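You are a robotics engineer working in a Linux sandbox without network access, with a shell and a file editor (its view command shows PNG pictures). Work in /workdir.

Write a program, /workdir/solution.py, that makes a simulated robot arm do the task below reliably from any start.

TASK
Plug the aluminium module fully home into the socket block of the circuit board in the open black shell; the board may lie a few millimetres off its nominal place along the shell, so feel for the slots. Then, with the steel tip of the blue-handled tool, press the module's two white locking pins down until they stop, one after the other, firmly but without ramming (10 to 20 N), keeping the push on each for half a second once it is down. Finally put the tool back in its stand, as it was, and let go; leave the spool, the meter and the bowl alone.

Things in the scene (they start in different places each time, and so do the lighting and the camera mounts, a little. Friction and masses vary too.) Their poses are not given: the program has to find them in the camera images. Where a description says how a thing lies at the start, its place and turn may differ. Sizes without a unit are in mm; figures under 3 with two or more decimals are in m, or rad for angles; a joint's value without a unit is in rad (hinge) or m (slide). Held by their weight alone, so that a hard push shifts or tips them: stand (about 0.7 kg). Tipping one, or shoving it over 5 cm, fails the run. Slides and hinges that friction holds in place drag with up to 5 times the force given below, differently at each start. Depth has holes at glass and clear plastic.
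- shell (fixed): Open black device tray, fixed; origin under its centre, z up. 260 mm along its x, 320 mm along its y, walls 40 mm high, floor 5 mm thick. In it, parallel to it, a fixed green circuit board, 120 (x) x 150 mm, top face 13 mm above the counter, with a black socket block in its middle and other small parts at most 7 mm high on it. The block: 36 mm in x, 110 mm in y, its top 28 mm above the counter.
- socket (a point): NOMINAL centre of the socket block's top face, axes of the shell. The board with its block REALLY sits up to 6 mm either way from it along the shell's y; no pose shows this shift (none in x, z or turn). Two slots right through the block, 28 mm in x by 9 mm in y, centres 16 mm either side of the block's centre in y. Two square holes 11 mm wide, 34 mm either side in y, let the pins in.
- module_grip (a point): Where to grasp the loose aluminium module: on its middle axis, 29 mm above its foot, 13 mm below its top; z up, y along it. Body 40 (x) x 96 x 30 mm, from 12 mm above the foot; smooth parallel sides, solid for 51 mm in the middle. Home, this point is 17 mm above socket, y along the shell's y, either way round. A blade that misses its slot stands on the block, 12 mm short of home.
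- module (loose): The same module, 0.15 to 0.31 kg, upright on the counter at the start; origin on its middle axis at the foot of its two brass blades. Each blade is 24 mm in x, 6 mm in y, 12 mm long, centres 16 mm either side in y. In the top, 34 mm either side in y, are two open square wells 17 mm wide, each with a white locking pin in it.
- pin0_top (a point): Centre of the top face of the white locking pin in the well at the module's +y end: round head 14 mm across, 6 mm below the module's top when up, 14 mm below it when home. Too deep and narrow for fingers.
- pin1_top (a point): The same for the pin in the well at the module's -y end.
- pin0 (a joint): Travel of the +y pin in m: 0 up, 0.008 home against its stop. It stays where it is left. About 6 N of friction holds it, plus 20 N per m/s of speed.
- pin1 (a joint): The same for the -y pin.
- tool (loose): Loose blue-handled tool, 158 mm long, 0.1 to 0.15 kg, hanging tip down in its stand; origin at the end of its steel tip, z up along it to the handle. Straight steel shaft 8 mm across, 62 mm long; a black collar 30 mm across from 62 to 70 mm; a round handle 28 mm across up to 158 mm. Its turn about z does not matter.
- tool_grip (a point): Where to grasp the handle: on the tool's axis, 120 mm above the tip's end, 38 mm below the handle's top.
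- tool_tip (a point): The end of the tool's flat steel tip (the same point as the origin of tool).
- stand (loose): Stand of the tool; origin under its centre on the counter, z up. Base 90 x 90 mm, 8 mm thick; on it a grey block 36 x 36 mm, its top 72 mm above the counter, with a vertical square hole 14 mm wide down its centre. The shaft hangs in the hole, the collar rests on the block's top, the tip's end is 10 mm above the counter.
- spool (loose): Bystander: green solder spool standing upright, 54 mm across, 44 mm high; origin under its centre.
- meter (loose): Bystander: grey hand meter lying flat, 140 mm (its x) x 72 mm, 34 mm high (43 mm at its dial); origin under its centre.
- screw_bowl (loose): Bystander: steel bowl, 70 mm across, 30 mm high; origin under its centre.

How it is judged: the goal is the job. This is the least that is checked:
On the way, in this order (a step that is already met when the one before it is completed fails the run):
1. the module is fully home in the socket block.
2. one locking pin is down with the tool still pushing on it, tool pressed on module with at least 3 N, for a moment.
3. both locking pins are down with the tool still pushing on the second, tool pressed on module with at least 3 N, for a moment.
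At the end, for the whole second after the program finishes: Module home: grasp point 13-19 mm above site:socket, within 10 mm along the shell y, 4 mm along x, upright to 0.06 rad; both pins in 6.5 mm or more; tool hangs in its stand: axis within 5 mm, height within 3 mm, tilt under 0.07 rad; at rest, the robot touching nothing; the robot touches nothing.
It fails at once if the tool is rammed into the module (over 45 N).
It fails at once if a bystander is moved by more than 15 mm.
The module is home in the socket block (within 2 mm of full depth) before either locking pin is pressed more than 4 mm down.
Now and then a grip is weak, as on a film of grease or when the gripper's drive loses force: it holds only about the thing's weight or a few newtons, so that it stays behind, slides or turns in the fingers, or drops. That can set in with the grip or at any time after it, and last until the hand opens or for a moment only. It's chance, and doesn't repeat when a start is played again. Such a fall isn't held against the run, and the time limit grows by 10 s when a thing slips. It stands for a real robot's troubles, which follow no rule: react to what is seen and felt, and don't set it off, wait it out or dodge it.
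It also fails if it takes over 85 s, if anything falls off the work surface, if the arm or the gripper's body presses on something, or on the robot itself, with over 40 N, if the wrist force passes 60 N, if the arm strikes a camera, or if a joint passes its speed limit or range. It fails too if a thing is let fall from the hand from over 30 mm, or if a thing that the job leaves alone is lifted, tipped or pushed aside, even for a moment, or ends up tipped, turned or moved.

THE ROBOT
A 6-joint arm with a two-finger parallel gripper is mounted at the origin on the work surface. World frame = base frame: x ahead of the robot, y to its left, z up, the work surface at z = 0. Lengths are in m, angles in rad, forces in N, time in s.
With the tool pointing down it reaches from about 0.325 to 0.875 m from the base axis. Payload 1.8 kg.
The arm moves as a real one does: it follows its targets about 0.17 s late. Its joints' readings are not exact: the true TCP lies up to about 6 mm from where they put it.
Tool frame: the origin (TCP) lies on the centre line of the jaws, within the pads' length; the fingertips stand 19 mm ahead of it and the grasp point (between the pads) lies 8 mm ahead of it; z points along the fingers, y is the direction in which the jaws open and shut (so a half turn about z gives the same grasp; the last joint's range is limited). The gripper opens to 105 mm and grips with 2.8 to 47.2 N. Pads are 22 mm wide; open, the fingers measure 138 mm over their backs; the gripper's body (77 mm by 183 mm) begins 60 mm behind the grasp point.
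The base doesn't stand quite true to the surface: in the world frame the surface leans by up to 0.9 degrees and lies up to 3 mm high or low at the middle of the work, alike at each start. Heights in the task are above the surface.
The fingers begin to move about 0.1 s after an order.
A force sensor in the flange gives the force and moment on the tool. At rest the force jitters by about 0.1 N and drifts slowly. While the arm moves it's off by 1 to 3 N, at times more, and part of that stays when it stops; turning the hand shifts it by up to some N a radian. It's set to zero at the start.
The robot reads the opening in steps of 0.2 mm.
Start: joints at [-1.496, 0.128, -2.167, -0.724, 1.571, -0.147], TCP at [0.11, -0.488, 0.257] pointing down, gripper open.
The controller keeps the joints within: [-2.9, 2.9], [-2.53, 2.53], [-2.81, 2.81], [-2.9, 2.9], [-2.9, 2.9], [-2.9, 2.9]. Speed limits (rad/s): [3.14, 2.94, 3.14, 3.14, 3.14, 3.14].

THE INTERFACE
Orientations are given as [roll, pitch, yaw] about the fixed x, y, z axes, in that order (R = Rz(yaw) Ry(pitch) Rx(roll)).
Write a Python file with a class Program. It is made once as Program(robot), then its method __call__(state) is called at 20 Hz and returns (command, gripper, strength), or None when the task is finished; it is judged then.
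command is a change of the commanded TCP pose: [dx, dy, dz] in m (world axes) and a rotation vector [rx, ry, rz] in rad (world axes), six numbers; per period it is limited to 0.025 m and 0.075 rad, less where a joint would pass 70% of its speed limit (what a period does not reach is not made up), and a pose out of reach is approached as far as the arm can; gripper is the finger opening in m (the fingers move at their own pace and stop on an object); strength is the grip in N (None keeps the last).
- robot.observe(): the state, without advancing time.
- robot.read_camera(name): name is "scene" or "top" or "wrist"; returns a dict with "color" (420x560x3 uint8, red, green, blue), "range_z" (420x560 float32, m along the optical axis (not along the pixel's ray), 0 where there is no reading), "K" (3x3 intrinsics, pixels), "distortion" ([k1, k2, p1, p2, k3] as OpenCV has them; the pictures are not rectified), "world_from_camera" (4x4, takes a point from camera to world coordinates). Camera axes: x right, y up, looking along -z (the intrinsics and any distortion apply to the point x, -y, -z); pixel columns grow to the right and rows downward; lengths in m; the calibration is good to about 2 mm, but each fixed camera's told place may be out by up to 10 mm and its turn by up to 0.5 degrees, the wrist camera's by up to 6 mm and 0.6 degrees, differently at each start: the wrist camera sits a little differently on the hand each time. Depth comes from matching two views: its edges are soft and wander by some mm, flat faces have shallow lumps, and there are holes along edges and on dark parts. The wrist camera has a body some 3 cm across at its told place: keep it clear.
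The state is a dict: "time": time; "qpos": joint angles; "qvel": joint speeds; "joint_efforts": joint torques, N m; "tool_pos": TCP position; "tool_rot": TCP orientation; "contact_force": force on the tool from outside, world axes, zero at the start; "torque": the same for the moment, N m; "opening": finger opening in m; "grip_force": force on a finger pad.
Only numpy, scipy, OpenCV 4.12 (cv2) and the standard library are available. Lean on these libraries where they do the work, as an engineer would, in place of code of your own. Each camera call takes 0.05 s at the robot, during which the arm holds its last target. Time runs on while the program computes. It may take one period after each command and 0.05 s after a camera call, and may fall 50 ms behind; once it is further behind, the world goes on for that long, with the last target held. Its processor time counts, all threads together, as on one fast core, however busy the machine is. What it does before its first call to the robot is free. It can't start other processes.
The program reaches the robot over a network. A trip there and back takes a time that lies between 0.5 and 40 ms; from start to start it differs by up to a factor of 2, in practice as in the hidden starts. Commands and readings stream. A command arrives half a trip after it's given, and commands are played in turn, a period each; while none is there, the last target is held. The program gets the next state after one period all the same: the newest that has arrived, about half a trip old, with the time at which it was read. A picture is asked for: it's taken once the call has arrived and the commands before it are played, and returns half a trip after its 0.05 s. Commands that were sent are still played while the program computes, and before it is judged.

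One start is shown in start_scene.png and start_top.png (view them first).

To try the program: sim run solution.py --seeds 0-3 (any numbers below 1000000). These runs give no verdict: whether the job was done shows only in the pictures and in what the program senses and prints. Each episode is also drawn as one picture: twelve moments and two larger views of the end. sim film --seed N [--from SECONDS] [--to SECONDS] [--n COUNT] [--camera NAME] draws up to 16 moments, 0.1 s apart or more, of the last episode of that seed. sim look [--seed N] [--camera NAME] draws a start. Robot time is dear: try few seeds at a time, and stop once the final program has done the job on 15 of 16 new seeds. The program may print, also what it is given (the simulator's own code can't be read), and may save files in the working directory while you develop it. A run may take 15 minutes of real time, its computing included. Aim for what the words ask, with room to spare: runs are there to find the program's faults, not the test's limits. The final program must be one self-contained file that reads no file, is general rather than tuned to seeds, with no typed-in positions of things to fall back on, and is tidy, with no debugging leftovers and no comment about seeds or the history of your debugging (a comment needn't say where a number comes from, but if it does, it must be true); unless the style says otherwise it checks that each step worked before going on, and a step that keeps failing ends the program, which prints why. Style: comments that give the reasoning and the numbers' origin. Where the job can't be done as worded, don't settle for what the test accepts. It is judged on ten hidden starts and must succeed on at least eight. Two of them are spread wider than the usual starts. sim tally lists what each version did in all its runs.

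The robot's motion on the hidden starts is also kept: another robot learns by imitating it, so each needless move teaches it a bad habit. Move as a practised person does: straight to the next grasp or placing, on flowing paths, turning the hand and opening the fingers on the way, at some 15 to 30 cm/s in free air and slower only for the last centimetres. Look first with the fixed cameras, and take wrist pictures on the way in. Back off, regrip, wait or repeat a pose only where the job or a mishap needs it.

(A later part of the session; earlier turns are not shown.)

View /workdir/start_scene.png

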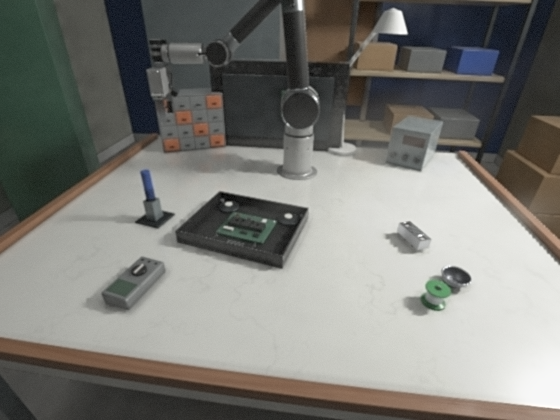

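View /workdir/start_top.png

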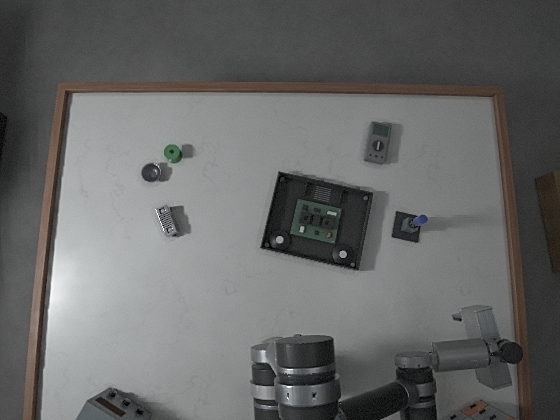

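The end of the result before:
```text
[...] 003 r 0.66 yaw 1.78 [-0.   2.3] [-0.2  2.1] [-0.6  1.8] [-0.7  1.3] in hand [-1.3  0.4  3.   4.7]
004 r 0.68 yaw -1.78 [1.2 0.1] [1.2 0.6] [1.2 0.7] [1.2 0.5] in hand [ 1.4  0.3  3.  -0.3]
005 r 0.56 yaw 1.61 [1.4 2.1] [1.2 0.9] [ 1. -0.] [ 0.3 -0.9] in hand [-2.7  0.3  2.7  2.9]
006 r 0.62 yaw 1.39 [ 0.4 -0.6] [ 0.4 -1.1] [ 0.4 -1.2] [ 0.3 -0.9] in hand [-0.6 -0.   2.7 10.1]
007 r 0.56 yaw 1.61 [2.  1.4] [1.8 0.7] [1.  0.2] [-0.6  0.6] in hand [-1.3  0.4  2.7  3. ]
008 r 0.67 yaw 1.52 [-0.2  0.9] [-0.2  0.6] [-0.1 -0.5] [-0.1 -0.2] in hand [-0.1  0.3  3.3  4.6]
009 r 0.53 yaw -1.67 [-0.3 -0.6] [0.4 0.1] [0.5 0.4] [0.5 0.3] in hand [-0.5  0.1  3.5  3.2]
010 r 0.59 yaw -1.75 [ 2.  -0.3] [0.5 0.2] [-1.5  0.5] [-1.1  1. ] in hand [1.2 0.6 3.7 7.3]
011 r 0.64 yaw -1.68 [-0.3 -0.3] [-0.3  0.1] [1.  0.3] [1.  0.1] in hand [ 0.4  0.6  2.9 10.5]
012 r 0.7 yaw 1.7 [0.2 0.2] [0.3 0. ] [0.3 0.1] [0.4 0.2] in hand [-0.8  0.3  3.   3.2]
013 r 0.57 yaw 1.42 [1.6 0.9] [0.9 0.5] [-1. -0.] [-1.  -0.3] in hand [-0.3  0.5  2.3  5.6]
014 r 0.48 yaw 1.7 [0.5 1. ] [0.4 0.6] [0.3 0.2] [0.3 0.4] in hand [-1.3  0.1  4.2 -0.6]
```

```bash
cd /workdir; python3 - <<'E'
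import sys;sys.path.insert(0,'dev');from ed import Ed
e=Ed()
e.rep('''        if self.sink:
            self.goal[2] -= self.sink * PERIOD
            self.hold_line()
''','''        self.goal[2] -= self.sink * PERIOD
''')
e.between('    def hold_line','    def run(self','')
e.rep('''        glide = self.add(change, delay, duration, pace, bow)
        self.aim, self.arrival = target[:2], glide.end + LAG
        return glide
''','''        return self.add(change, delay, duration, pace, bow)

    def glide_short_of(self, pose, delay=0.0):
        """Glide to 12 mm before `pose`, so that the correction from the next picture carries on
        the same way. Measured: a base joint that has to turn back sticks for 2 mm, then jumps."""
        x, y = pose[:2, 3]
        back = np.sign(x * self.goal[1] - y * self.goal[0]) * 12 * MM / np.hypot(x, y)
        return self.glide_to(frame(-y * back, x * back) @ pose, FREE, delay)
''')
e.rep('''    def lean(self, force, across=(0, 0)):
        """One period of pushing down with `force`, while moving across at the given speed."""
        self.goal[:3] += np.array([*across, FORCE_GAIN * (self.force[2] - force)]) * PERIOD
''','''    def lean(self, force):
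        """One period of working towards a downward push of `force`."""
        self.goal[2] += FORCE_GAIN * (self.force[2] - force) * PERIOD
''')
e.rep('''MODULE_STENCIL = stencil''','''SIDE_STENCIL = stencil([MODULE_SIZE[0] / 2, BODY / 2], lambda x, y: (
    (abs(x) < MODULE_SIZE[0] / 2) & (abs(y) < BODY / 2)))
MODULE_STENCIL = stencil''')
e.rep('BLADE = 12 * MM\n','BODY, BLADE, BLADE_AT = 30 * MM, 12 * MM, 16 * MM\n')
e.rep('SHELL_SIZE = np.array([320, 260]) * MM\n','BLOCK_SIZE = np.array([110, 36]) * MM\nSHELL_SIZE, SHELL_TOP = np.array([320, 260]) * MM, 40 * MM\n')
e.rep('''        return frame(*np.median(self.points[mask][:, :2], axis=0), TOOL_TOP)
''','''        return frame(*np.median(self.points[mask][:, :2], axis=0), TOOL_TOP)

    def fallen_tool(self):
        """Where something low and blue is, or None."""
        mask = self.seen & (self.blue > 0.12) & (abs(self.height - 40 * MM) < 30 * MM)
        return frame(*np.median(self.points[mask], axis=0)) if mask.sum() > 30 else None

    def free_spot(self, near):
        """The nearest place within easy reach that has 14 cm of bare counter all round it."""
        taken = self.points[self.seen & (self.height > 12 * MM)][:, :2]
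        spots = self.points[::4, ::4][self.seen[::4, ::4]][:, :2]
        spots = spots[(abs(np.linalg.norm(spots, axis=1) - 0.52) < 0.1) & (spots[:, 0] > 0.2)]
        spots = spots[KDTree(taken).query(spots)[0] > 0.14]
        if not len(spots):
            raise Failure("there is no room to stand the module up")
        return spots[np.linalg.norm(spots - near, axis=1).argmin()].astype(float)
''')
e.rep('from scipy.spatial.transform','from scipy.spatial import KDTree\nfrom scipy.spatial.transform')
e.rep('''

# ------------------------------------------------------------------------------ motion
''','''

def find_fallen_module(view, board):
    """The module wherever it has come to lie: (which face is up, that face's pose), or None.

    The face is "top", "side" (its y then points away from the blades) or "bottom".
    """
    points, local = view.cloud(), view.cloud(board)
    height = local[..., 2] + BOARD_TOP
    block = (abs(local[..., :2]) < BLOCK_SIZE / 2 + 4 * MM).all(-1) & (height < BLOCK_TOP + 4 * MM)
    wall = abs((abs(local[..., :2]) - SHELL_SIZE / 2).max(-1)) < 14 * MM
    wall &= height < SHELL_TOP + 3 * MM
    blobs, _ = ndimage.label(grow(view.valid & (height > 23 * MM) & (height < 0.11) & ~block & ~wall, 1))
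    best, best_fit = None, 0.62             # measured: 0.7 and more on the module
    for label in np.flatnonzero(np.bincount(blobs.ravel())[1:] > 1000) + 1:
        patch = points[(blobs == label) & view.valid]
        middle = frame(*np.median(patch, axis=0))
        plane = main_plane(apply(inv(middle), patch), max_tilt=0.85)
        if plane is None:
            continue
        flat = apply(inv(middle @ plane), patch)
        centre, _, _, yaw = bounding_box(flat[abs(flat[:, 2]) < 1.5 * MM, :2])
        for face, shape in (("top", MODULE_STENCIL), ("side", SIDE_STENCIL)):
            pose, fit = match_face(view, middle @ plane @ frame(*centre, yaw=yaw), shape, 20 * MM,
                                   np.arange(-4, 5) * 0.035)
            if fit > best_fit:
                best, best_fit = (face, pose), fit
    if best is None:
        return None
    face, pose = best
    x, y, z = view.cloud(pose)[view.valid].T
    at_blade = abs(abs(x) - BLADE_AT) < 4 * MM
    if (at_blade & (abs(y) < 10 * MM) & (abs(z - BLADE) < 5 * MM)).sum() > 60:
        return "bottom", pose
    if face == "side":
        # The 24 mm blades end 8 mm under the side face; what lies between them too is no blade.
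        beside = (abs(abs(y) - BODY / 2 - 7 * MM) < 4 * MM) & (abs(z + 9 * MM) < 4 * MM)
        if np.sign(y[beside & at_blade]).sum() > np.sign(y[beside & (abs(x) < 8 * MM)]).sum():
            pose = pose @ frame(yaw=np.pi)
    return face, pose


def find_fallen_tool(view):
    """The pose of the tool's tip (z along the tool, y level) wherever it lies, or None."""
    red, _, blue = cv2.split(cv2.GaussianBlur(view.color, (3, 3), 0).astype(np.float32))
    cloud = view.cloud().astype(float)
    # The pads mirror the blue, but they are nearer than 19 cm.
    blobs, count = ndimage.label(grow(((blue - red) / (blue + 20) > 0.2) & (view.depth > 0.19), 1))
    if not count:
        return None
    handle = cloud[ndimage.binary_erosion(blobs == 1 + np.bincount(blobs.ravel())[1:].argmax(),
                                          iterations=2) & view.valid]
    if len(handle) < 300:
        return None
    middle = handle.mean(0)
    axis = np.linalg.svd(handle - middle, full_matrices=False)[2][0]
    start = frame(*middle - [0, 0, 0.7 * HANDLE_RADIUS]) @ tipped(axis)

    def moved(p):
        return start @ frame(p[0], p[1], pitch=p[2], roll=p[3])

    pose = moved(least_squares(
        lambda p: np.hypot(*apply(inv(moved(p)), handle[::3]).T[:2]) - HANDLE_RADIUS,
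        np.zeros(4), loss="cauchy", f_scale=0.5 * MM, x_scale=[MM, MM, 0.01, 0.01]).x)
    # The shaft is at the end where something lies on the axis beyond the handle.
    x, y, z = apply(inv(pose), cloud[view.valid]).T
    off_axis = np.hypot(x, y)
    shaft = z[(off_axis < SHAFT_RADIUS + 2 * MM) & (abs(abs(z) - 90 * MM) < 25 * MM)]
    if len(shaft) < 30:
        return None
    up = -np.sign(np.median(shaft))
    top = np.percentile(up * z[(off_axis < HANDLE_RADIUS + MM) & (abs(z) < 70 * MM)
                               & (cloud[view.valid][:, 2] > apply(pose, np.c_[0 * z, 0 * z, z])[:, 2])], 99)
    axis = up * pose[:3, 2]
    return frame(*pose[:3, 3] + (top - TOOL_LENGTH) * axis,
                 yaw=np.arctan2(-axis[1], -axis[0]), pitch=-np.arccos(axis[2]))


# ------------------------------------------------------------------------------ motion
''')
e.rep('''        survey = Survey(arm.calibrate())
        self.board, self.handle = survey.board(), survey.handle()
        self.module = survey.module(self.board)
''','''        self.survey = Survey(arm.calibrate())
        self.board, self.handle = self.survey.board(), self.survey.handle()
        self.module = self.survey.module(self.board)
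        if self.module is None:
            raise Failure("the module is not seen")
''')
e.rep('''        if best is None:
            raise Failure("the module is not seen")
        return best
''','''        return best
''')
e.rep('size and height."""','size and height, or None."""')
e.rep('''        arm.glide_to(self.home(), delay=0.5 * rise.duration)
        yield from arm.run(leave=0.2)''','''        arm.glide_short_of(self.home(), delay=0.5 * rise.duration)
        yield from arm.run(leave=0.15)''')
e.between('    def feel_for_slots','    # ---- the tool','''    def feel_for_slots(self, mouth):
        """The blades stand on the block: slide them over it, pressing lightly, until they drop.

        The slots leave 3 mm of play along the block and 4 mm across it, so the sweeps along it
        lie 3 mm apart; the last covers the 6 mm that the board may be off. Because the joints
        stick when they turn back, each sweep ends by the arm's reading, not by its target, and
        the push is only ever added to.
        """
        arm = self.arm
        self.report("The blades stand on the block; feeling for the slots.")
        centre = start = arm.hand[:2, 3]
        for spot in ((3, 0), (-3, 0), (-3, 3), (3, 3), (3, -3), (-3, -3), (-7, 0), (7, 0)):
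            end = centre + self.board[:2, :2] @ spot * MM
            way = (end - start) / np.linalg.norm(end - start)
            while way @ (end - arm.hand[:2, 3]) > 0 and way @ (arm.goal[:2] - end) < 5 * MM:
                if arm.z < mouth - 3 * MM:
                    arm.goal[:2] = arm.hand[:2, 3]
                    return
                if arm.force[2] > 0.75 * TOUCH:
                    arm.goal[:2] += way * 0.007 * PERIOD
                yield from arm.lean(max(2 * TOUCH, arm.force[2]))
            start = end
        raise Mishap("the slots were not felt")

    def recover_module(self):
        """If it is still held, it is simply tried again; else it is looked for from above."""
        arm = self.arm
        while not arm.held_width:
            found = yield from self.search(
                lambda view: find_fallen_module(view, self.board), 0.15,
                lambda survey: survey.module(self.board), "module")
            face, pose = found
            self.report(f"The module lies {face} up.")
            if face == "top":
                self.module = pose
                return
            yield from self.roll_module(face, pose)

    def roll_module(self, face, pose):
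        """Take the toppled module by its ends and set it down a quarter turn further upright."""
        arm = self.arm
        # The grasp point has to stay 18 mm above the ground for the fingertips' corners.
        depth, height = (18 * MM, BLADE + BODY / 2) if face == "side" else (10 * MM, MODULE_SIZE[1] / 2)
        if face == "bottom" and pose[:2, 1] @ pose[:2, 3] < 0:
            pose = pose @ frame(yaw=np.pi)
        body = pose @ frame(z=-depth) @ frame(yaw=-np.pi / 2, pitch=-np.pi / 2)
        held = yield from self.pick_aslant(body, MODULE_SIZE[0])
        # The hand's body and camera reach 18 cm back, so they get the middle of the free place.
        upright = self.sideways(frame(*self.survey.free_spot(arm.goal[:2]), height), held)
        place = upright @ inv(held)
        back = place[:2, 2] / np.linalg.norm(place[:2, 2])
        place = frame(*-70 * MM * back) @ place
        arm.glide_to(place)
        yield from arm.settle(within=5 * MM)
        arm.zero_force()
        arm.dive(place[2, 3] + 12 * MM)
        yield from arm.set_down(place[2, 3] - 12 * MM)
        yield from arm.release(MAX_OPENING)
        arm.lift_to(arm.goal[2] + 50 * MM, GENTLE)
        yield from arm.run(leave=0.4)

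    # ---- after a fall

    def search(self, find, height, rough_place, name):
        """Look for a dropped thing: where the hand is, where the top camera sees it, in the shell."""
        arm = self.arm
        yield from arm.release(MAX_OPENING)
        rise = arm.lift_to(height)
        for count in range(3):
            spot = frame(*arm.goal) if count == 0 else self.board
            if count == 1 and (spot := rough_place(Survey(arm.look("top")))) is None:
                continue
            if count:
                rise = arm.lift_to(max(height, TOOL_TOP + TIPS_AHEAD + 22 * MM))
            arm.glide_to(self.facing(spot), delay=rise.duration / 2)
            yield from arm.settle(within=5 * MM)
            found = find(arm.look())
            if found is not None:
                return found
        raise Failure(f"the {name} is lost")

    def pick_aslant(self, body, width):
        """Lift a lying thing. `body` is at the grasp, with z the way that is to be up, y across
        the jaws and x upwards. Returns its pose in the hand.

        The quarter turn is shared out: the hand leans 35 degrees to pick the thing up, which keeps
        its body above the shell's walls, and so 55 degrees the other way to stand it upright.
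        """
        arm = self.arm
        slant = np.clip(np.arccos(body[2, 2]) - np.radians(35), 0, np.radians(55))
        grasp = body @ frame(pitch=slant) @ frame(z=GRASP_AHEAD)
        wrist = apply(grasp, np.array([0, 0, WRIST]))
        if grasp[2, 2] < np.cos(np.radians(50)) or not 0.3 < np.hypot(*wrist[:2]) < 0.875:
            raise Failure("the dropped thing lies where the hand cannot take it")
        grasp = min(either_way(grasp), key=lambda pose: abs(twist(pose)))
        arm.opening = min(width + CLEAR_OPENING / 2, MAX_OPENING)
        glide = arm.glide_to(grasp)
        arm.lift_to(grasp[2, 3] + 70 * MM, delay=glide.duration / 2)
        yield from arm.settle(within=3 * MM)
        arm.zero_force()
        arm.dive(grasp[2, 3] + 12 * MM)
        if not (yield from arm.feel_down(grasp[2, 3], 2 * TOUCH)) and arm.z > grasp[2, 3] + 6 * MM:
            raise Mishap("something is in the fingers' way")
        yield from arm.settle()
        yield from arm.grasp(width)
        # The jaws have centred it and turned it square to themselves.
        x, _, z = (inv(arm.hand) @ body)[:3, 3]
        up = arm.hand[:3, :3].T @ body[:3, 2]
        arm.lift_to(arm.goal[2] + 0.1 + (TOOL_LENGTH if width < MODULE_SIZE[0] else 0), NEAR)
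        yield from arm.run(leave=0.3)
        return frame(x, 0, z, pitch=np.arctan2(up[0], up[2]))

    def sideways(self, pose, held):
        """Turn `pose` so that a slanted hand leans sideways, where the arm reaches it best."""
        x, y, z = pose[:3, 3]
        return frame(x, y, z, np.arctan2(y, x) + np.copysign(np.pi / 2, twist(frame(*self.arm.goal))))

''')
e.rep('CLEAR_OPENING = 32','MAX_OPENING = 105 * MM\nWRIST = 0.22                    # about the distance from the TCP back to the wrist\'s axes\nCLEAR_OPENING = 32')
e.rep('''        while self.pins_left:
            yield from self.press_pin(self.pins_left[0])
            self.pins_left.pop(0)
''','''        for count, end in enumerate(self.pins_left.copy()):
            yield from self.press_pin(end, arriving=count == 0)
''')
e.rep('def press_pin(self, end):','def press_pin(self, end, arriving):')
e.between('        first = np.linalg','        top = rim()[2, 3]','''        arm.glide_to(rim(), FREE if arriving else NEAR)
        yield from arm.run(leave=0.2)
        if arriving:
            view = arm.look()
            module = find_module(view, self.module, slack=10 * MM, max_turn=0)
            if module is not None and end < 0:
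                self.module[:3, 3] = module[:3, 3]
            self.sight_tip(view)
            arm.glide_to(rim(), NEAR)
''')
e.between('        yield from self.push_pin(top','        # Move on as soon','''        for _ in range(TRIES):
            if (yield from self.push_pin(rim()[2, 3] - PIN_UP - PIN_TRAVEL)):
                break
            yield from self.regrip()
        else:
            raise Failure("the tool keeps sliding in the fingers")
        self.pins_left.remove(end)
''')
e.between('    def push_pin','    def return_tool','''    def push_pin(self, stop):
        """Push the pin to its stop, which is expected with the hand at the height `stop`, and
        hold it there. Returns False if the hand gets past that, for then the tool is sliding."""
        arm = self.arm
        # The arm gives under the push: a target 2 mm past the stop makes 7 to 15 N (measured).
        yield from arm.feel_down(stop - 2 * MM, 20.0)
        # The pin is still moving, so this is its drag; only the stop can bear more than that.
        drag = np.median(arm.forces, axis=0)[2] - arm.tare[2]
        push = np.clip(drag + TOUCH, PRESS, MAX_PRESS)
        still, peak = deque(maxlen=round(HOLD / PERIOD) + 1), 0.0
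        for _ in range(round(5 / PERIOD)):
            yield from arm.lean(push)
            peak = max(peak, arm.force[2])
            if arm.z < stop - 3.5 * MM:     # measured: at the stop it reads up to 2 mm lower
                return False
            if arm.force[2] < push - TOUCH / 2:
                still.clear()
            still.append(arm.z)
            if len(still) == still.maxlen and np.ptp(still) < 0.5 * MM and arm.z < stop + MM:
                self.report(f"Pin down: drag {drag:.1f} N, held with {arm.force[2]:.1f} N, peak {peak:.1f} N. {(stop-arm.z)/MM:.1f}")
                return True
        raise Mishap("the pin does not come to its stop")

    def regrip(self):
        """The tool stands on the pin: loosen the fingers, slide them back up and close again."""
        arm = self.arm
        self.report("The tool slides in the fingers; gripping it afresh.")
        self.sight_tip(arm.look())
        slid = self.tip[2, 3] + TOOL_LENGTH - TOOL_GRIP + GRASP_AHEAD
        yield from arm.release(2 * HANDLE_RADIUS + 3 * MM)
        arm.draw_out(arm.z + max(slid, 0))
        arm.glide_to(frame(*arm.sent), GENTLE, delay=0.4)
        yield from arm.settle()
        yield from arm.grasp(2 * HANDLE_RADIUS)
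        if not self.sight_tip(arm.look()):
            raise Mishap("the tool is not seen in the hand")
        arm.zero_force()

''')
e.between('    def return_tool','        top = mouth()[2, 3]','''    def return_tool(self):
        arm = self.arm
        aslant = self.tip[2, 2] < np.cos(0.3)       # as picked up after a fall

        def mouth():
            return self.tip_on(self.sideways(self.stand, self.tip) if aslant else self.facing(self.stand))

        glide = arm.glide_to(mouth())
        arm.lift_to(mouth()[2, 3] + 18 * MM, NEAR, delay=glide.duration if aslant else 0)
        yield from arm.run(leave=0.15)
        view = arm.look()
        stand = find_stand(view, self.stand)
        self.report(f"stand {stand is not None and (stand - self.stand)[:3, 3] / MM}")
        if stand is not None:
            self.stand = stand
        if not aslant:
            self.sight_tip(view)
        arm.glide_to(mouth(), NEAR)
''')
e.rep('''        arm.lift_to(self.handle[2, 3] + TIPS_AHEAD + 22 * MM, NEAR)
        yield from arm.settle(within=3 * MM)
''','''        rise = arm.lift_to(self.handle[2, 3] + TIPS_AHEAD + 22 * MM, NEAR)
        if aslant:
            arm.glide_to(self.facing(self.handle), delay=rise.duration)
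        yield from arm.settle(within=3 * MM)
''')
e.between('    def recover_tool',"        yield from arm.release(2 * HANDLE_RADIUS + CLEAR_OPENING)\n        arm.lift_to(self.handle[2, 3] + TIPS_AHEAD + 22 * MM, NEAR)\n        yield from arm.run()",'@@')
e.s=e.s[:e.s.index('@@')]+'''    def recover_tool(self):
        """End with the tool held clear of everything, or hanging in its stand under the hand."""
        arm = self.arm
        if not arm.held_width:
            def find(view):
                if find_handle(view, self.handle) is not None:
                    return "in its stand", None
                tip = find_fallen_tool(view)
                return None if tip is None else ("fallen", tip)

            where, tip = yield from self.search(find, TOOL_TOP + TIPS_AHEAD + 22 * MM,
                                                Survey.fallen_tool, "tool")
            self.report(f"The tool is {where}.")
            if tip is None:
                return
            # The grasp point stays 4 mm above the axis, for the fingertips' corners.
            grip = frame(4 * MM, 0, TOOL_LENGTH - TOOL_GRIP)
            self.tip = (yield from self.pick_aslant(tip @ grip, 2 * HANDLE_RADIUS)) @ inv(grip)
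        else:
            arm.draw_out(self.tip_on(self.stand)[2, 3] + 18 * MM)
            yield from arm.run()
        if self.tip[2, 2] < np.cos(0.3):
            yield from self.return_tool()
'''
e.rep('''        if not self.arm.held_width:
            yield from self.pick_tool()
''','''        if not self.arm.held_width:
            if self.finished:
                return
            yield from self.pick_tool()
''')
e.rep('''            if self.finished:
                return
''','''            if not self.pins_left:
                return (yield from self.check_tool())
''')
e.rep('''        yield from arm.settle(within=3 * MM)
        handle = find_handle(arm.look(), self.handle)
''','''        yield from self.check_tool()

    def check_tool(self):
        yield from self.arm.settle(within=3 * MM)
        handle = find_handle(self.arm.look(), self.handle)
''')
e.save()
E
cat > dev/inj.py <<'E'
"""fault injection; the fault is read from dev/fault.txt"""
import sys;sys.path.insert(0,'/workdir/dev')
import log as L,numpy as np
S=L.S
class Program(L.Program):
    def setup(s):
        s.f=open('/workdir/dev/fault.txt').read().split();s.done=0;s.names=[];s.n=0
        if s.f[0]=='off':
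            fb=S.find_board;d=S.frame(float(s.f[1])*1e-3,float(s.f[2])*1e-3);s.d=d
            def g(*a):
                p=fb(*a);return None if p is None else p@d
            S.find_board=g
    def tweak(s,c):
        c=list(c);f=s.f;n=s.names;a=s.arm
        if f[0]=='off' and 'set_down' in n and not s.done:s.board=s.board@S.inv(s.d);s.done=1
        if f[0]=='weak':   # weak grip from the first press until the hand opens
            if 'push_pin' in n and not s.done and len(s.pins_left)==int(f[1]):s.done=1
            if s.done==1:
                c[2]=2.8
                if c[1]>0:s.done=2
        if f[0]=='drop':  # drop <step> <distance from goal>
            if f[1] in n and not s.done and a.held_width:
                far=np.linalg.norm(a.goal[:2]-a.hand[:2,3])
                if far>float(f[2]):s.n=1
                elif s.n:s.done=1;s.w=a.held_width;a.held_width=None;s.n=0
            if s.done==1:
                s.n+=1;c[1]=s.w+.004
                if s.n==5:s.done=2;a.held_width=s.w
        return tuple(c)
E
echo "weak 2" > dev/fault.txt; sim run dev/inj.py --seeds 4 | grep -v drawn; echo "off 3.5 0" > dev/fault.txt; sim run dev/inj.py --seeds 10 | grep -v drawn;  echo "drop plug_module 0.25" > dev/fault.txt; sim run dev/inj.py --seeds 5-6
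```

```text
seed 4: ran (40.91 s, 0.12 s of it while the program computed)
  peaks (forces smoothed over 0.04 s; joint_speed as a share of its limit): {'wrist_N': 18.23, 'joint_speed': 0.27}
  printed:
     10.4 s  seated [-0.2982  1.4995  0.0153] [ 0.0021 -0.0039]
     16.3 s  Mishap in the work with the tool: the tool slides in the fingers.
     17.2 s  The tool is in its stand.
     24.3 s  The tool slides in the fingers; gripping it afresh.
     29.5 s  Pin down: drag 7.9 N, held with 15.2 N, peak 15.2 N. 1.0
     33.5 s  Pin down: drag 11.9 N, held with 15.1 N, peak 15.5 N. 0.7
     35.4 s  stand [ 0.494  -0.0585  0.    ]
     39.5 s  handle [-1.1849 -1.1752  0.0417]
     39.5 s  The module is home, both pins are down and the tool is back in its stand.
    WEAK 30 [(13.79, 34, 26.9), (13.84, 7, 27.5), (13.89, 5, 27.7), (13.94, 5, 27.7)] (24.21, 3, 27.7)
    /workdir/data/r015_23016.pkl cpu [0.23 0.05 0.04 0.03 0.03 0.03]
1 run
seed 10: ran (32.42 s, 0.06 s of it while the program computed)
  peaks (forces smoothed over 0.04 s; joint_speed as a share of its limit): {'wrist_N': 17.97, 'joint_speed': 0.27}
  printed:
      7.2 s  The blades stand on the block; feeling for the slots.
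     12.8 s  seated [1.5365 1.2721 0.1886] [0.007  0.0031]
     21.1 s  Pin down: drag 6.6 N, held with 15.1 N, peak 15.4 N. 1.0
     25.4 s  Pin down: drag 12.1 N, held with 15.6 N, peak 15.7 N. 1.5
     27.0 s  stand [-0.5871 -0.3113  0.    ]
     31.0 s  handle [ 1.2795  1.9066 -0.2157]
     31.0 s  The module is home, both pins are down and the tool is back in its stand.
    /workdir/data/r016_24152.pkl cpu [0.2  0.05 0.03 0.03 0.03 0.03]
1 run
seed 5: ran (53.97 s, 0.17 s of it while the program computed)
  peaks (forces smoothed over 0.04 s; joint_speed as a share of its limit): {'wrist_N': 18.98, 'joint_speed': 0.38}
  printed:
      6.7 s  Mishap in plugging the module in: it slipped out of the fingers.
      9.6 s  The module lies side up.
     24.2 s  The module lies top up.
     32.1 s  The blades stand on the block; feeling for the slots.
     33.6 s  seated [ 1.5427  0.4984 -0.0132] [ 0.0026 -0.0054]
     42.9 s  Pin down: drag 12.0 N, held with 15.7 N, peak 15.8 N. 1.0
     46.8 s  Pin down: drag 11.7 N, held with 15.2 N, peak 15.7 N. 0.9
     48.5 s  stand [-0.1312  0.2358  0.    ]
     52.5 s  handle [ 0.3741 -1.562  -0.0864]
     52.5 s  The module is home, both pins are down and the tool is back in its stand.
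    WEAK 6 [(6.37, 0, 42.4), (6.42, 0, 43.4), (6.47, 0, 43.6), (6.52, 0, 43.8)] (6.62, 0, 38.6)
    /workdir/data/r018_25053.pkl cpu [0.25 0.1  0.07 0.07 0.05 0.04]
seed 6: ran (35.75 s, 0.09 s of it while the program computed)
  peaks (forces smoothed over 0.04 s; joint_speed as a share of its limit): {'wrist_N': 17.53, 'joint_speed': 0.58}
  printed:
      5.5 s  Mishap in plugging the module in: it slipped out of the fingers.
      6.5 s  The module lies top up.
     13.7 s  seated [-0.1556 -1.5876  0.179 ] [-0.0042  0.011 ]
     23.7 s  Pin down: drag 12.1 N, held with 16.0 N, peak 16.2 N. 0.3
     28.0 s  Pin down: drag 12.4 N, held with 15.4 N, peak 15.9 N. 0.4
     30.3 s  stand [-0.6029 -0.107   0.    ]
     34.4 s  handle [ 1.0467  1.4156 -0.1346]
     34.4 s  The module is home, both pins are down and the tool is back in its stand.
    WEAK 6 [(5.23, 0, 42.8), (5.28, 0, 43.4), (5.33, 0, 43.6), (5.38, 0, 43.8)] (5.48, 0, 36.0)
    /workdir/data/r017_25052.pkl cpu [0.21 0.06 0.04 0.03 0.03 0.03]
seed 5 drawn, picture: /workdir/pics/film_40_5.png
seed 6 drawn, picture: /workdir/pics/film_40_6.png
2 run
```

```bash
cd /workdir; sim film --seed 5 --from 6.3 --to 27 --n 16 --camera scene; python3 dev/p.py 016 7 12.6 3; echo; python3 dev/p.py 015 22.8 29.6 3; echo;python3 dev/p.py 018 27 33 3; python3 dev/e.py 01{5..8}
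```

```text
picture: /workdir/pics/part_0_5.png
7.01 enter/feel_down [567.7  18.6  61. ] [567.5  18.6  64. ] [ 0.2  0.1 -0.1] 39.8 45.0
7.16 feel_for_slots/lean [567.7  19.   61.2] [567.9  18.6  62.2] [-1.4 -0.   8.4] 39.8 45.0
7.31 feel_for_slots/lean [567.9  20.   61.2] [569.   18.5  62.1] [-3.7  0.2 18.1] 39.8 45.0
7.46 feel_for_slots/lean [568.1  21.1  61.2] [569.   18.8  62.1] [-0.1 -3.4 15.4] 39.8 45.0
7.61 feel_for_slots/lean [568.2  22.1  61.2] [569.   19.7  62.1] [-0.4 -3.7 16.1] 39.8 45.0
7.76 feel_for_slots/lean [568.4  23.1  61.2] [569.   20.7  62.1] [-0.2 -3.9 16.7] 39.8 45.0
7.91 feel_for_slots/lean [568.4  23.5  61.2] [569.   21.7  62.1] [-0.1 -4.2 17.2] 39.8 45.0
8.06 feel_for_slots/lean [568.3  22.5  61.2] [568.9  22.7  62.2] [-0.4 -4.2 17.5] 39.8 45.0
8.21 feel_for_slots/lean [568.1  21.4  61.2] [568.9  22.7  62.2] [-0.1 -3.9 17.2] 39.8 45.0
8.36 feel_for_slots/lean [567.9  20.4  61.2] [568.9  22.7  62.2] [-0.2 -3.8 17.7] 39.8 45.0
8.51 feel_for_slots/lean [567.8  19.3  61.2] [568.9  22.7  62.1] [ 0.1 -3.9 17.4] 39.8 45.0
8.66 feel_for_slots/lean [567.6  18.3  61.2] [568.9  22.7  62.2] [-0.3 -2.8 18.1] 39.8 45.0
8.81 feel_for_slots/lean [567.5  17.3  61.2] [568.9  22.8  62.2] [-0.5 -1.9 17.9] 39.8 45.0
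8.96 feel_for_slots/lean [567.3  16.2  61.2] [568.9  22.8  62.2] [-0.4 -1.1 18.3] 39.8 45.0
9.11 feel_for_slots/lean [567.2  15.2  61.2] [568.9  22.8  62.2] [-1.6 -0.9 16.9] 39.8 45.0
9.26 feel_for_slots/lean [567.   14.1  61.2] [569.   22.7  62.2] [-2.5  2.1 17.8] 39.8 45.0
9.41 feel_for_slots/lean [566.9  13.1  61.2] [569.1  22.   62.2] [ 0.   2.8 15.8] 39.8 45.0
9.56 feel_for_slots/lean [566.7  12.1  61.2] [569.1  20.9  62.2] [ 0.2  3.3 14.7] 39.8 45.0
9.71 feel_for_slots/lean [566.6  11.   61.2] [569.1  19.8  62.2] [ 0.1  3.2 14.4] 39.8 45.0
9.86 feel_for_slots/lean [565.8  10.8  61.2] [568.9  18.8  62.1] [ 0.4  3.4 14.2] 39.8 45.0
10.01 feel_for_slots/lean [564.8  10.9  61.2] [568.6  18.   62.1] [ 1.5  3.1 13.8] 39.8 45.0
10.16 feel_for_slots/lean [563.7  11.1  61.2] [568.   17.7  62. ] [ 2.8  1.8 14.2] 39.8 45.0
10.31 feel_for_slots/lean [562.7  11.3  61.2] [567.   17.4  61.6] [ 3.3 -2.8  8.3] 39.8 45.0
10.46 feel_for_slots/lean [562.7  11.3  60.5] [565.2  17.   60.4] [11.6  0.8 -0.5] 39.8 45.0
10.61 feel_for_slots/lean [562.7  11.3  59.7] [565.1  16.9  60.5] [14.3  0.5 -2.5] 39.8 45.0
10.76 feel_for_slots/lean [562.7  11.3  59. ] [565.1  16.8  60.6] [13.   0.  -2.2] 39.8 45.0
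10.91 feel_for_slots/lean [562.7  11.3  58.2] [565.1  16.8  60.7] [11.6 -0.2 -2.1] 39.8 45.0
11.06 feel_for_slots/lean [562.7  11.3  57.6] [565.1  16.7  60.5] [ 8.8 -1.2  0.8] 39.8 45.0
11.21 feel_for_slots/lean [562.7  11.3  57. ] [565.1  16.7  59.8] [10.1 -1.1  0.5] 39.8 45.0
11.36 feel_for_slots/lean [562.7  11.3  56.5] [565.1  16.7  59.2] [10.2 -1.9  1.3] 39.8 45.0
11.51 set_down/feel_down [565.2  16.7  54.8] [565.2  16.7  58.8] [ 9.8 -1.5  2.2] 39.8 45.0
11.66 set_down/feel_down [565.2  16.7  52.6] [565.1  16.7  57.6] [16.2 -2.5  2. ] 39.8 45.0
11.81 set_down/feel_down [565.2  16.7  50.3] [565.2  16.6  55.3] [15.8 -2.6  2.9] 39.8 45.0
11.96 set_down/lean [565.2  16.7  49.8] [565.2  16.7  52.9] [16.  -2.5  3.1] 39.8 45.0
12.11 set_down/lean [565.2  16.7  49.3] [565.3  16.6  51.4] [16.2 -2.6  3.4] 39.8 45.0
12.26 plug_module/release [565.2  16.7  49. ] [565.3  16.7  50.8] [15.3 -2.   4.8] 39.8 45.0
12.41 plug_module/release [565.2  16.7  49. ] [565.1  16.7  50.4] [ 9.8 -1.   3.5] 40.4 5.1
12.56 plug_module/wait [565.2  16.7  52. ] [564.2  16.8  48.7] [-0.5 -0.1  1.5] 63.5 0.0

22.81 enter/feel_down [596.9 -32.4 185.7] [597.3 -32.4 189.2] [-0.3 -0.3  0.6] 26.7 45.0
22.96 enter/feel_down [596.9 -32.4 183.4] [597.2 -32.3 186.9] [ 0.7 -0.1 -0.3] 26.7 45.0
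23.11 enter/feel_down [596.9 -32.4 181.2] [597.  -32.2 184.5] [0.3 0.2 0.2] 26.7 45.0
23.26 enter/feel_down [596.9 -32.4 178.9] [596.9 -32.2 182. ] [-0.1 -0.2  0.5] 26.7 45.0
23.41 push_pin/feel_down [596.9 -32.4 176.7] [596.8 -32.2 179.6] [ 1.4 -0.3 -1.3] 27.1 2.8
23.56 push_pin/feel_down [596.9 -32.4 174.4] [597.5 -32.3 178.2] [-0.2  0.5  4.7] 27.7 2.8
23.71 push_pin/feel_down [596.9 -32.4 172.2] [596.8 -32.2 175.4] [-0.4 -0.3  1.2] 27.7 2.8
23.86 push_pin/feel_down [596.9 -32.4 169.9] [596.7 -32.2 172.6] [0.3 0.1 1.7] 27.7 2.8
24.01 push_pin/lean [596.9 -32.4 168.1] [596.7 -32.2 170.5] [-0.1  0.5  1.8] 27.7 2.8
24.16 push_pin/lean [596.9 -32.4 167.1] [596.8 -32.1 168.3] [ 0.5 -0.1  1.8] 27.7 2.8
24.40 regrip/release [596.9 -32.4 166.8] [596.8 -32.1 166.4] [0.2 0.2 1.8] 27.7 2.8
24.55 regrip/release [596.9 -32.4 166.8] [596.8 -32.1 166. ] [0.4 0.1 1.1] 29.5 0.0
24.70 settle/run [598.1 -32.5 168.1] [596.8 -32.1 166. ] [0.2 0.5 1.5] 31.0 0.0
24.85 settle/run [599.4 -32.6 173.3] [596.8 -32.2 166. ] [0.3 0.7 1.3] 31.0 0.0
25.00 settle/run [599.3 -32.6 177. ] [596.1 -32.  165.3] [-0.5  0.2  1.5] 31.0 0.0
25.15 settle/run [597.1 -32.4 177.3] [596.7 -32.1 167.5] [0.1 0.2 1.1] 31.0 0.0
25.30 regrip/settle [596.9 -32.4 177.3] [597.8 -32.3 174.2] [-0.1  0.3  0.6] 31.0 0.0
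25.45 regrip/grasp [596.9 -32.4 177.3] [598.2 -32.4 177.4] [-0.3  0.4  0.9] 31.0 0.0
25.60 regrip/grasp [596.9 -32.4 177.3] [598.1 -32.4 177.5] [-0.5  0.1  1.3] 27.1 45.0
25.85 push_pin/feel_down [598.1 -32.4 175.2] [598.1 -32.4 177.5] [ 0.3  0.3 -0.1] 26.7 45.0
26.00 push_pin/feel_down [598.1 -32.4 173. ] [598.  -32.4 177.4] [ 0.4 -0.   2.2] 26.7 44.9
26.15 push_pin/feel_down [598.1 -32.4 170.7] [597.8 -32.4 177.3] [0.5 0.4 7.2] 26.7 45.0
26.30 push_pin/feel_down [598.1 -32.4 168.5] [597.8 -32.4 177.3] [-0.8  0.9  7.9] 26.7 45.0
26.45 push_pin/lean [598.1 -32.4 167.5] [598.2 -32.4 176.1] [-2.9  0.7 10.8] 26.7 45.1
26.60 push_pin/lean [598.1 -32.4 167.2] [598.2 -32.4 174. ] [-2.1  0.7 10.9] 26.7 45.1
26.75 push_pin/lean [598.1 -32.4 166.9] [598.2 -32.4 173.3] [-2.6  0.7 11. ] 26.7 45.1
26.90 push_pin/lean [598.1 -32.4 166.6] [598.2 -32.4 173. ] [-2.6  0.8 11. ] 26.7 45.1
27.05 push_pin/lean [598.1 -32.4 166.3] [598.2 -32.4 172.7] [-2.7  0.8 11.1] 26.7 45.1
27.20 push_pin/lean [598.1 -32.4 166. ] [598.2 -32.4 172.4] [-2.3  0.7 10.8] 26.7 45.1
27.35 push_pin/lean [598.1 -32.4 165.7] [598.2 -32.4 172.1] [-2.1  0.8 11.6] 26.7 45.1
27.50 push_pin/lean [598.1 -32.4 165.5] [598.3 -32.4 171.8] [-2.3  0.8 11.4] 26.7 45.1
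27.65 push_pin/lean [598.1 -32.4 165.2] [598.3 -32.4 171.5] [-2.4  0.8 11.1] 26.7 45.1
27.80 push_pin/lean [598.1 -32.4 164.9] [598.2 -32.4 171.2] [-2.6  1.  11.1] 26.7 45.1
27.95 push_pin/lean [598.1 -32.4 164.6] [598.2 -32.4 170.9] [-2.2  0.7 11.3] 26.7 45.1
28.10 push_pin/lean [598.1 -32.4 164.3] [598.2 -32.4 170.6] [-2.3  0.6 11.5] 26.7 45.1
28.25 push_pin/lean [598.1 -32.4 164. ] [598.3 -32.4 170.3] [-2.3  0.5 10.7] 26.7 45.1
28.40 push_pin/lean [598.1 -32.4 163.7] [598.2 -32.4 170. ] [-2.2  0.3 11.2] 26.7 45.1
28.55 push_pin/lean [598.1 -32.4 163.4] [598.3 -32.4 169.8] [-2.4  0.2 11. ] 26.7 45.1
28.70 push_pin/lean [598.1 -32.4 163.1] [598.2 -32.4 169.4] [-2.3  0.3 11.3] 26.7 45.1
28.85 push_pin/lean [598.1 -32.4 162.9] [598.3 -32.4 169.2] [-2.8  0.2 11.8] 26.7 45.1
29.00 push_pin/lean [598.1 -32.4 162.7] [598.4 -32.4 169.2] [-3.3  0.6 13.3] 26.7 45.2
29.15 push_pin/lean [598.1 -32.4 162.7] [598.6 -32.5 169.2] [-3.7  1.3 14. ] 26.7 45.2
29.30 push_pin/lean [598.1 -32.4 162.6] [598.6 -32.5 169.2] [-3.9  0.5 14.8] 26.7 45.2
29.45 push_pin/lean [598.1 -32.4 162.6] [598.6 -32.5 169.2] [-3.8  0.9 15. ] 26.7 45.2
29.60 press_pin/wait [599.4 -32.5 163.5] [598.6 -32.5 169.1] [-4.1  0.9 14.8] 26.7 45.2

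27.03 settle/run [162.5 519.7  35.7] [163.4 521.4  41.8] [-7.1 -0.2  7.2] 72.0 0.0
27.18 pick_module/grasp [162.5 519.7  35.7] [163.2 521.   37.1] [-7.5 -0.1  7.8] 72.0 0.0
27.33 pick_module/grasp [162.5 519.7  35.7] [163.4 521.6  37.6] [-7.7 -0.   7.8] 58.7 0.0
27.48 plug_module/run [163.3 521.3  37.7] [163.3 521.3  37.6] [-7.1  0.2 10.1] 39.8 45.0
27.63 plug_module/run [163.3 521.3  41.8] [163.2 521.1  37.6] [-7.2  1.  12.7] 39.8 45.0
27.78 plug_module/run [163.3 521.3  56.2] [163.1 521.   37.6] [-6.8  1.4 15.5] 39.8 45.0
27.93 plug_module/run [163.3 521.2  77.1] [161.5 517.5  38.8] [-7.5  0.3  3.4] 39.8 45.0
28.08 plug_module/run [166.7 516.1  94.5] [161.6 518.3  57.2] [-8.2  0.1  5.1] 39.8 45.0
28.23 plug_module/run [178.9 497.8 101.6] [161.5 518.5  79. ] [-6.9  0.3  5.1] 39.8 45.0
28.38 plug_module/run [198.6 468.2 102.2] [164.7 510.2  93.6] [-7.9  0.   5. ] 39.8 45.0
28.53 plug_module/run [219.8 436.4 102.2] [178.8 486.1  96.3] [-8.9  0.6  4.8] 39.8 45.0
28.68 plug_module/run [240.9 404.6 102.2] [199.  456.5  96.6] [-10.1  -0.1   4.5] 39.8 45.0
28.83 plug_module/run [262.1 372.8 102.2] [220.2 425.4  96.8] [-9.5  0.9  4.6] 39.8 45.0
28.98 plug_module/run [283.2 341.  102.2] [241.6 394.   96.9] [-9.2  0.5  4. ] 39.8 45.0
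29.13 plug_module/run [304.4 309.2 102.2] [262.9 362.6  97. ] [-9.4  1.4  4.3] 39.8 45.0
29.28 plug_module/run [325.5 277.4 102.2] [284.2 331.2  97.1] [-9.7  2.4  4.2] 39.8 45.0
29.43 plug_module/run [346.7 245.6 102.2] [305.5 299.8  97.1] [-10.6   3.2   4.4] 39.8 45.0
29.58 plug_module/run [367.8 213.8 102.2] [326.8 268.5  97.1] [-8.9  2.6  5.4] 39.8 45.0
29.73 plug_module/run [388.9 182.  102.2] [348.2 237.2  97.1] [-10.4   3.6   4.7] 39.8 45.0
29.88 plug_module/run [410.1 150.2 102.2] [367.8 205.2  97.2] [-10.1   4.3   5.2] 39.8 45.0
30.03 plug_module/run [431.2 118.4 102.2] [388.2 173.8  98.3] [-9.1  3.6  4.7] 39.8 45.0
30.18 plug_module/run [452.4  86.6 102.2] [410.4 142.8 100.1] [-8.5  5.7  5.4] 39.8 45.0
30.33 plug_module/run [473.5  54.8 102.2] [432.3 111.6 101.2] [-8.4  5.8  6. ] 39.8 45.0
30.48 plug_module/run [494.6  23.2 102.2] [453.6  80.3 101. ] [-8.3  5.1  5. ] 39.8 45.0
30.63 plug_module/run [511.7  -2.5 102.2] [475.   49.  100.9] [-7.7  7.   5.9] 39.8 45.0
30.78 plug_module/run [519.8 -14.8 102.2] [495.1  19.4 100.9] [-6.6  5.5  5.1] 39.8 45.0
31.02 enter/feel_down [522.1 -19.8  99.1] [513.5  -8.4 100.6] [ 0.6 -1.4 -0.1] 39.8 45.0
31.18 enter/feel_down [524.3 -25.9  92.6] [518.3 -14.9  99.9] [ 0.2 -0.2 -0.1] 39.8 45.0
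31.32 enter/feel_down [524.4 -26.1  83.3] [520.2 -22.2  94. ] [ 0.6 -1.2 -0.5] 39.8 45.0
31.48 enter/feel_down [524.4 -26.1  75.5] [522.2 -26.6  86.2] [ 0.7 -0.9 -0.8] 39.8 45.0
31.62 enter/feel_down [524.4 -26.1  71.5] [522.7 -27.4  77.4] [ 0.  -1.3 -0.8] 39.8 45.0
31.77 enter/feel_down [524.4 -26.1  69.2] [522.9 -27.5  71.2] [-0.2 -1.3 -1. ] 39.8 45.0
31.93 enter/feel_down [524.4 -26.1  67. ] [523.5 -27.6  68.7] [-0.1 -0.6 -0.5] 39.8 45.0
32.08 enter/feel_down [524.4 -26.1  64.7] [523.8 -27.7  67. ] [-0.1 -0.4  0.4] 39.8 45.0
32.23 feel_for_slots/lean [524.4 -26.5  65. ] [523.9 -27.6  64.7] [0.7 4.3 0.8] 39.8 45.0
32.38 set_down/feel_down [523.6 -27.5  63.3] [523.6 -27.5  63.1] [0.5 3.4 0.4] 39.8 45.0
32.52 set_down/feel_down [523.6 -27.5  61.1] [523.9 -27.7  63. ] [-0.7  8.2  1. ] 39.8 44.9
32.67 set_down/feel_down [523.6 -27.5  58.8] [524.3 -27.8  61.7] [ 0.7 10.2  2.1] 39.8 44.9
32.83 set_down/feel_down [523.6 -27.5  56.6] [524.1 -27.8  59.3] [1.  9.7 1.4] 39.8 44.9
32.98 set_down/lean [523.6 -27.5  54.9] [523.9 -27.7  57. ] [ 1. 10.  2.] 39.8 44.9
015 r 0.59 yaw -1.75 [-0.3 -0.5] [-0.2  0.2] [-0.2  0.5] [-0.2  0.4] in hand [1.2 0.6 3.8 5.6]
016 r 0.57 yaw 1.42 [3.5 0.6] [3.5 0.3] [3.5 0.1] [1.3 1.8] in hand [-0.1  0.4  2.5  7.7]
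017 r 0.67 yaw 1.52 [-0.8  1.2] [-0.4  1. ] [-0.2 -0.1] [-0.2  0.3] in hand [0.5 0.4 5.1 3.1]
018 r 0.53 yaw -1.67 [ 1.5 -1.6] [ 1.6 -1.3] [ 1.7 -0.4] [ 1.5 -0.5] in hand [-2.4 -0.   3.  12. ]
```

View /workdir/pics/part_0_5.png

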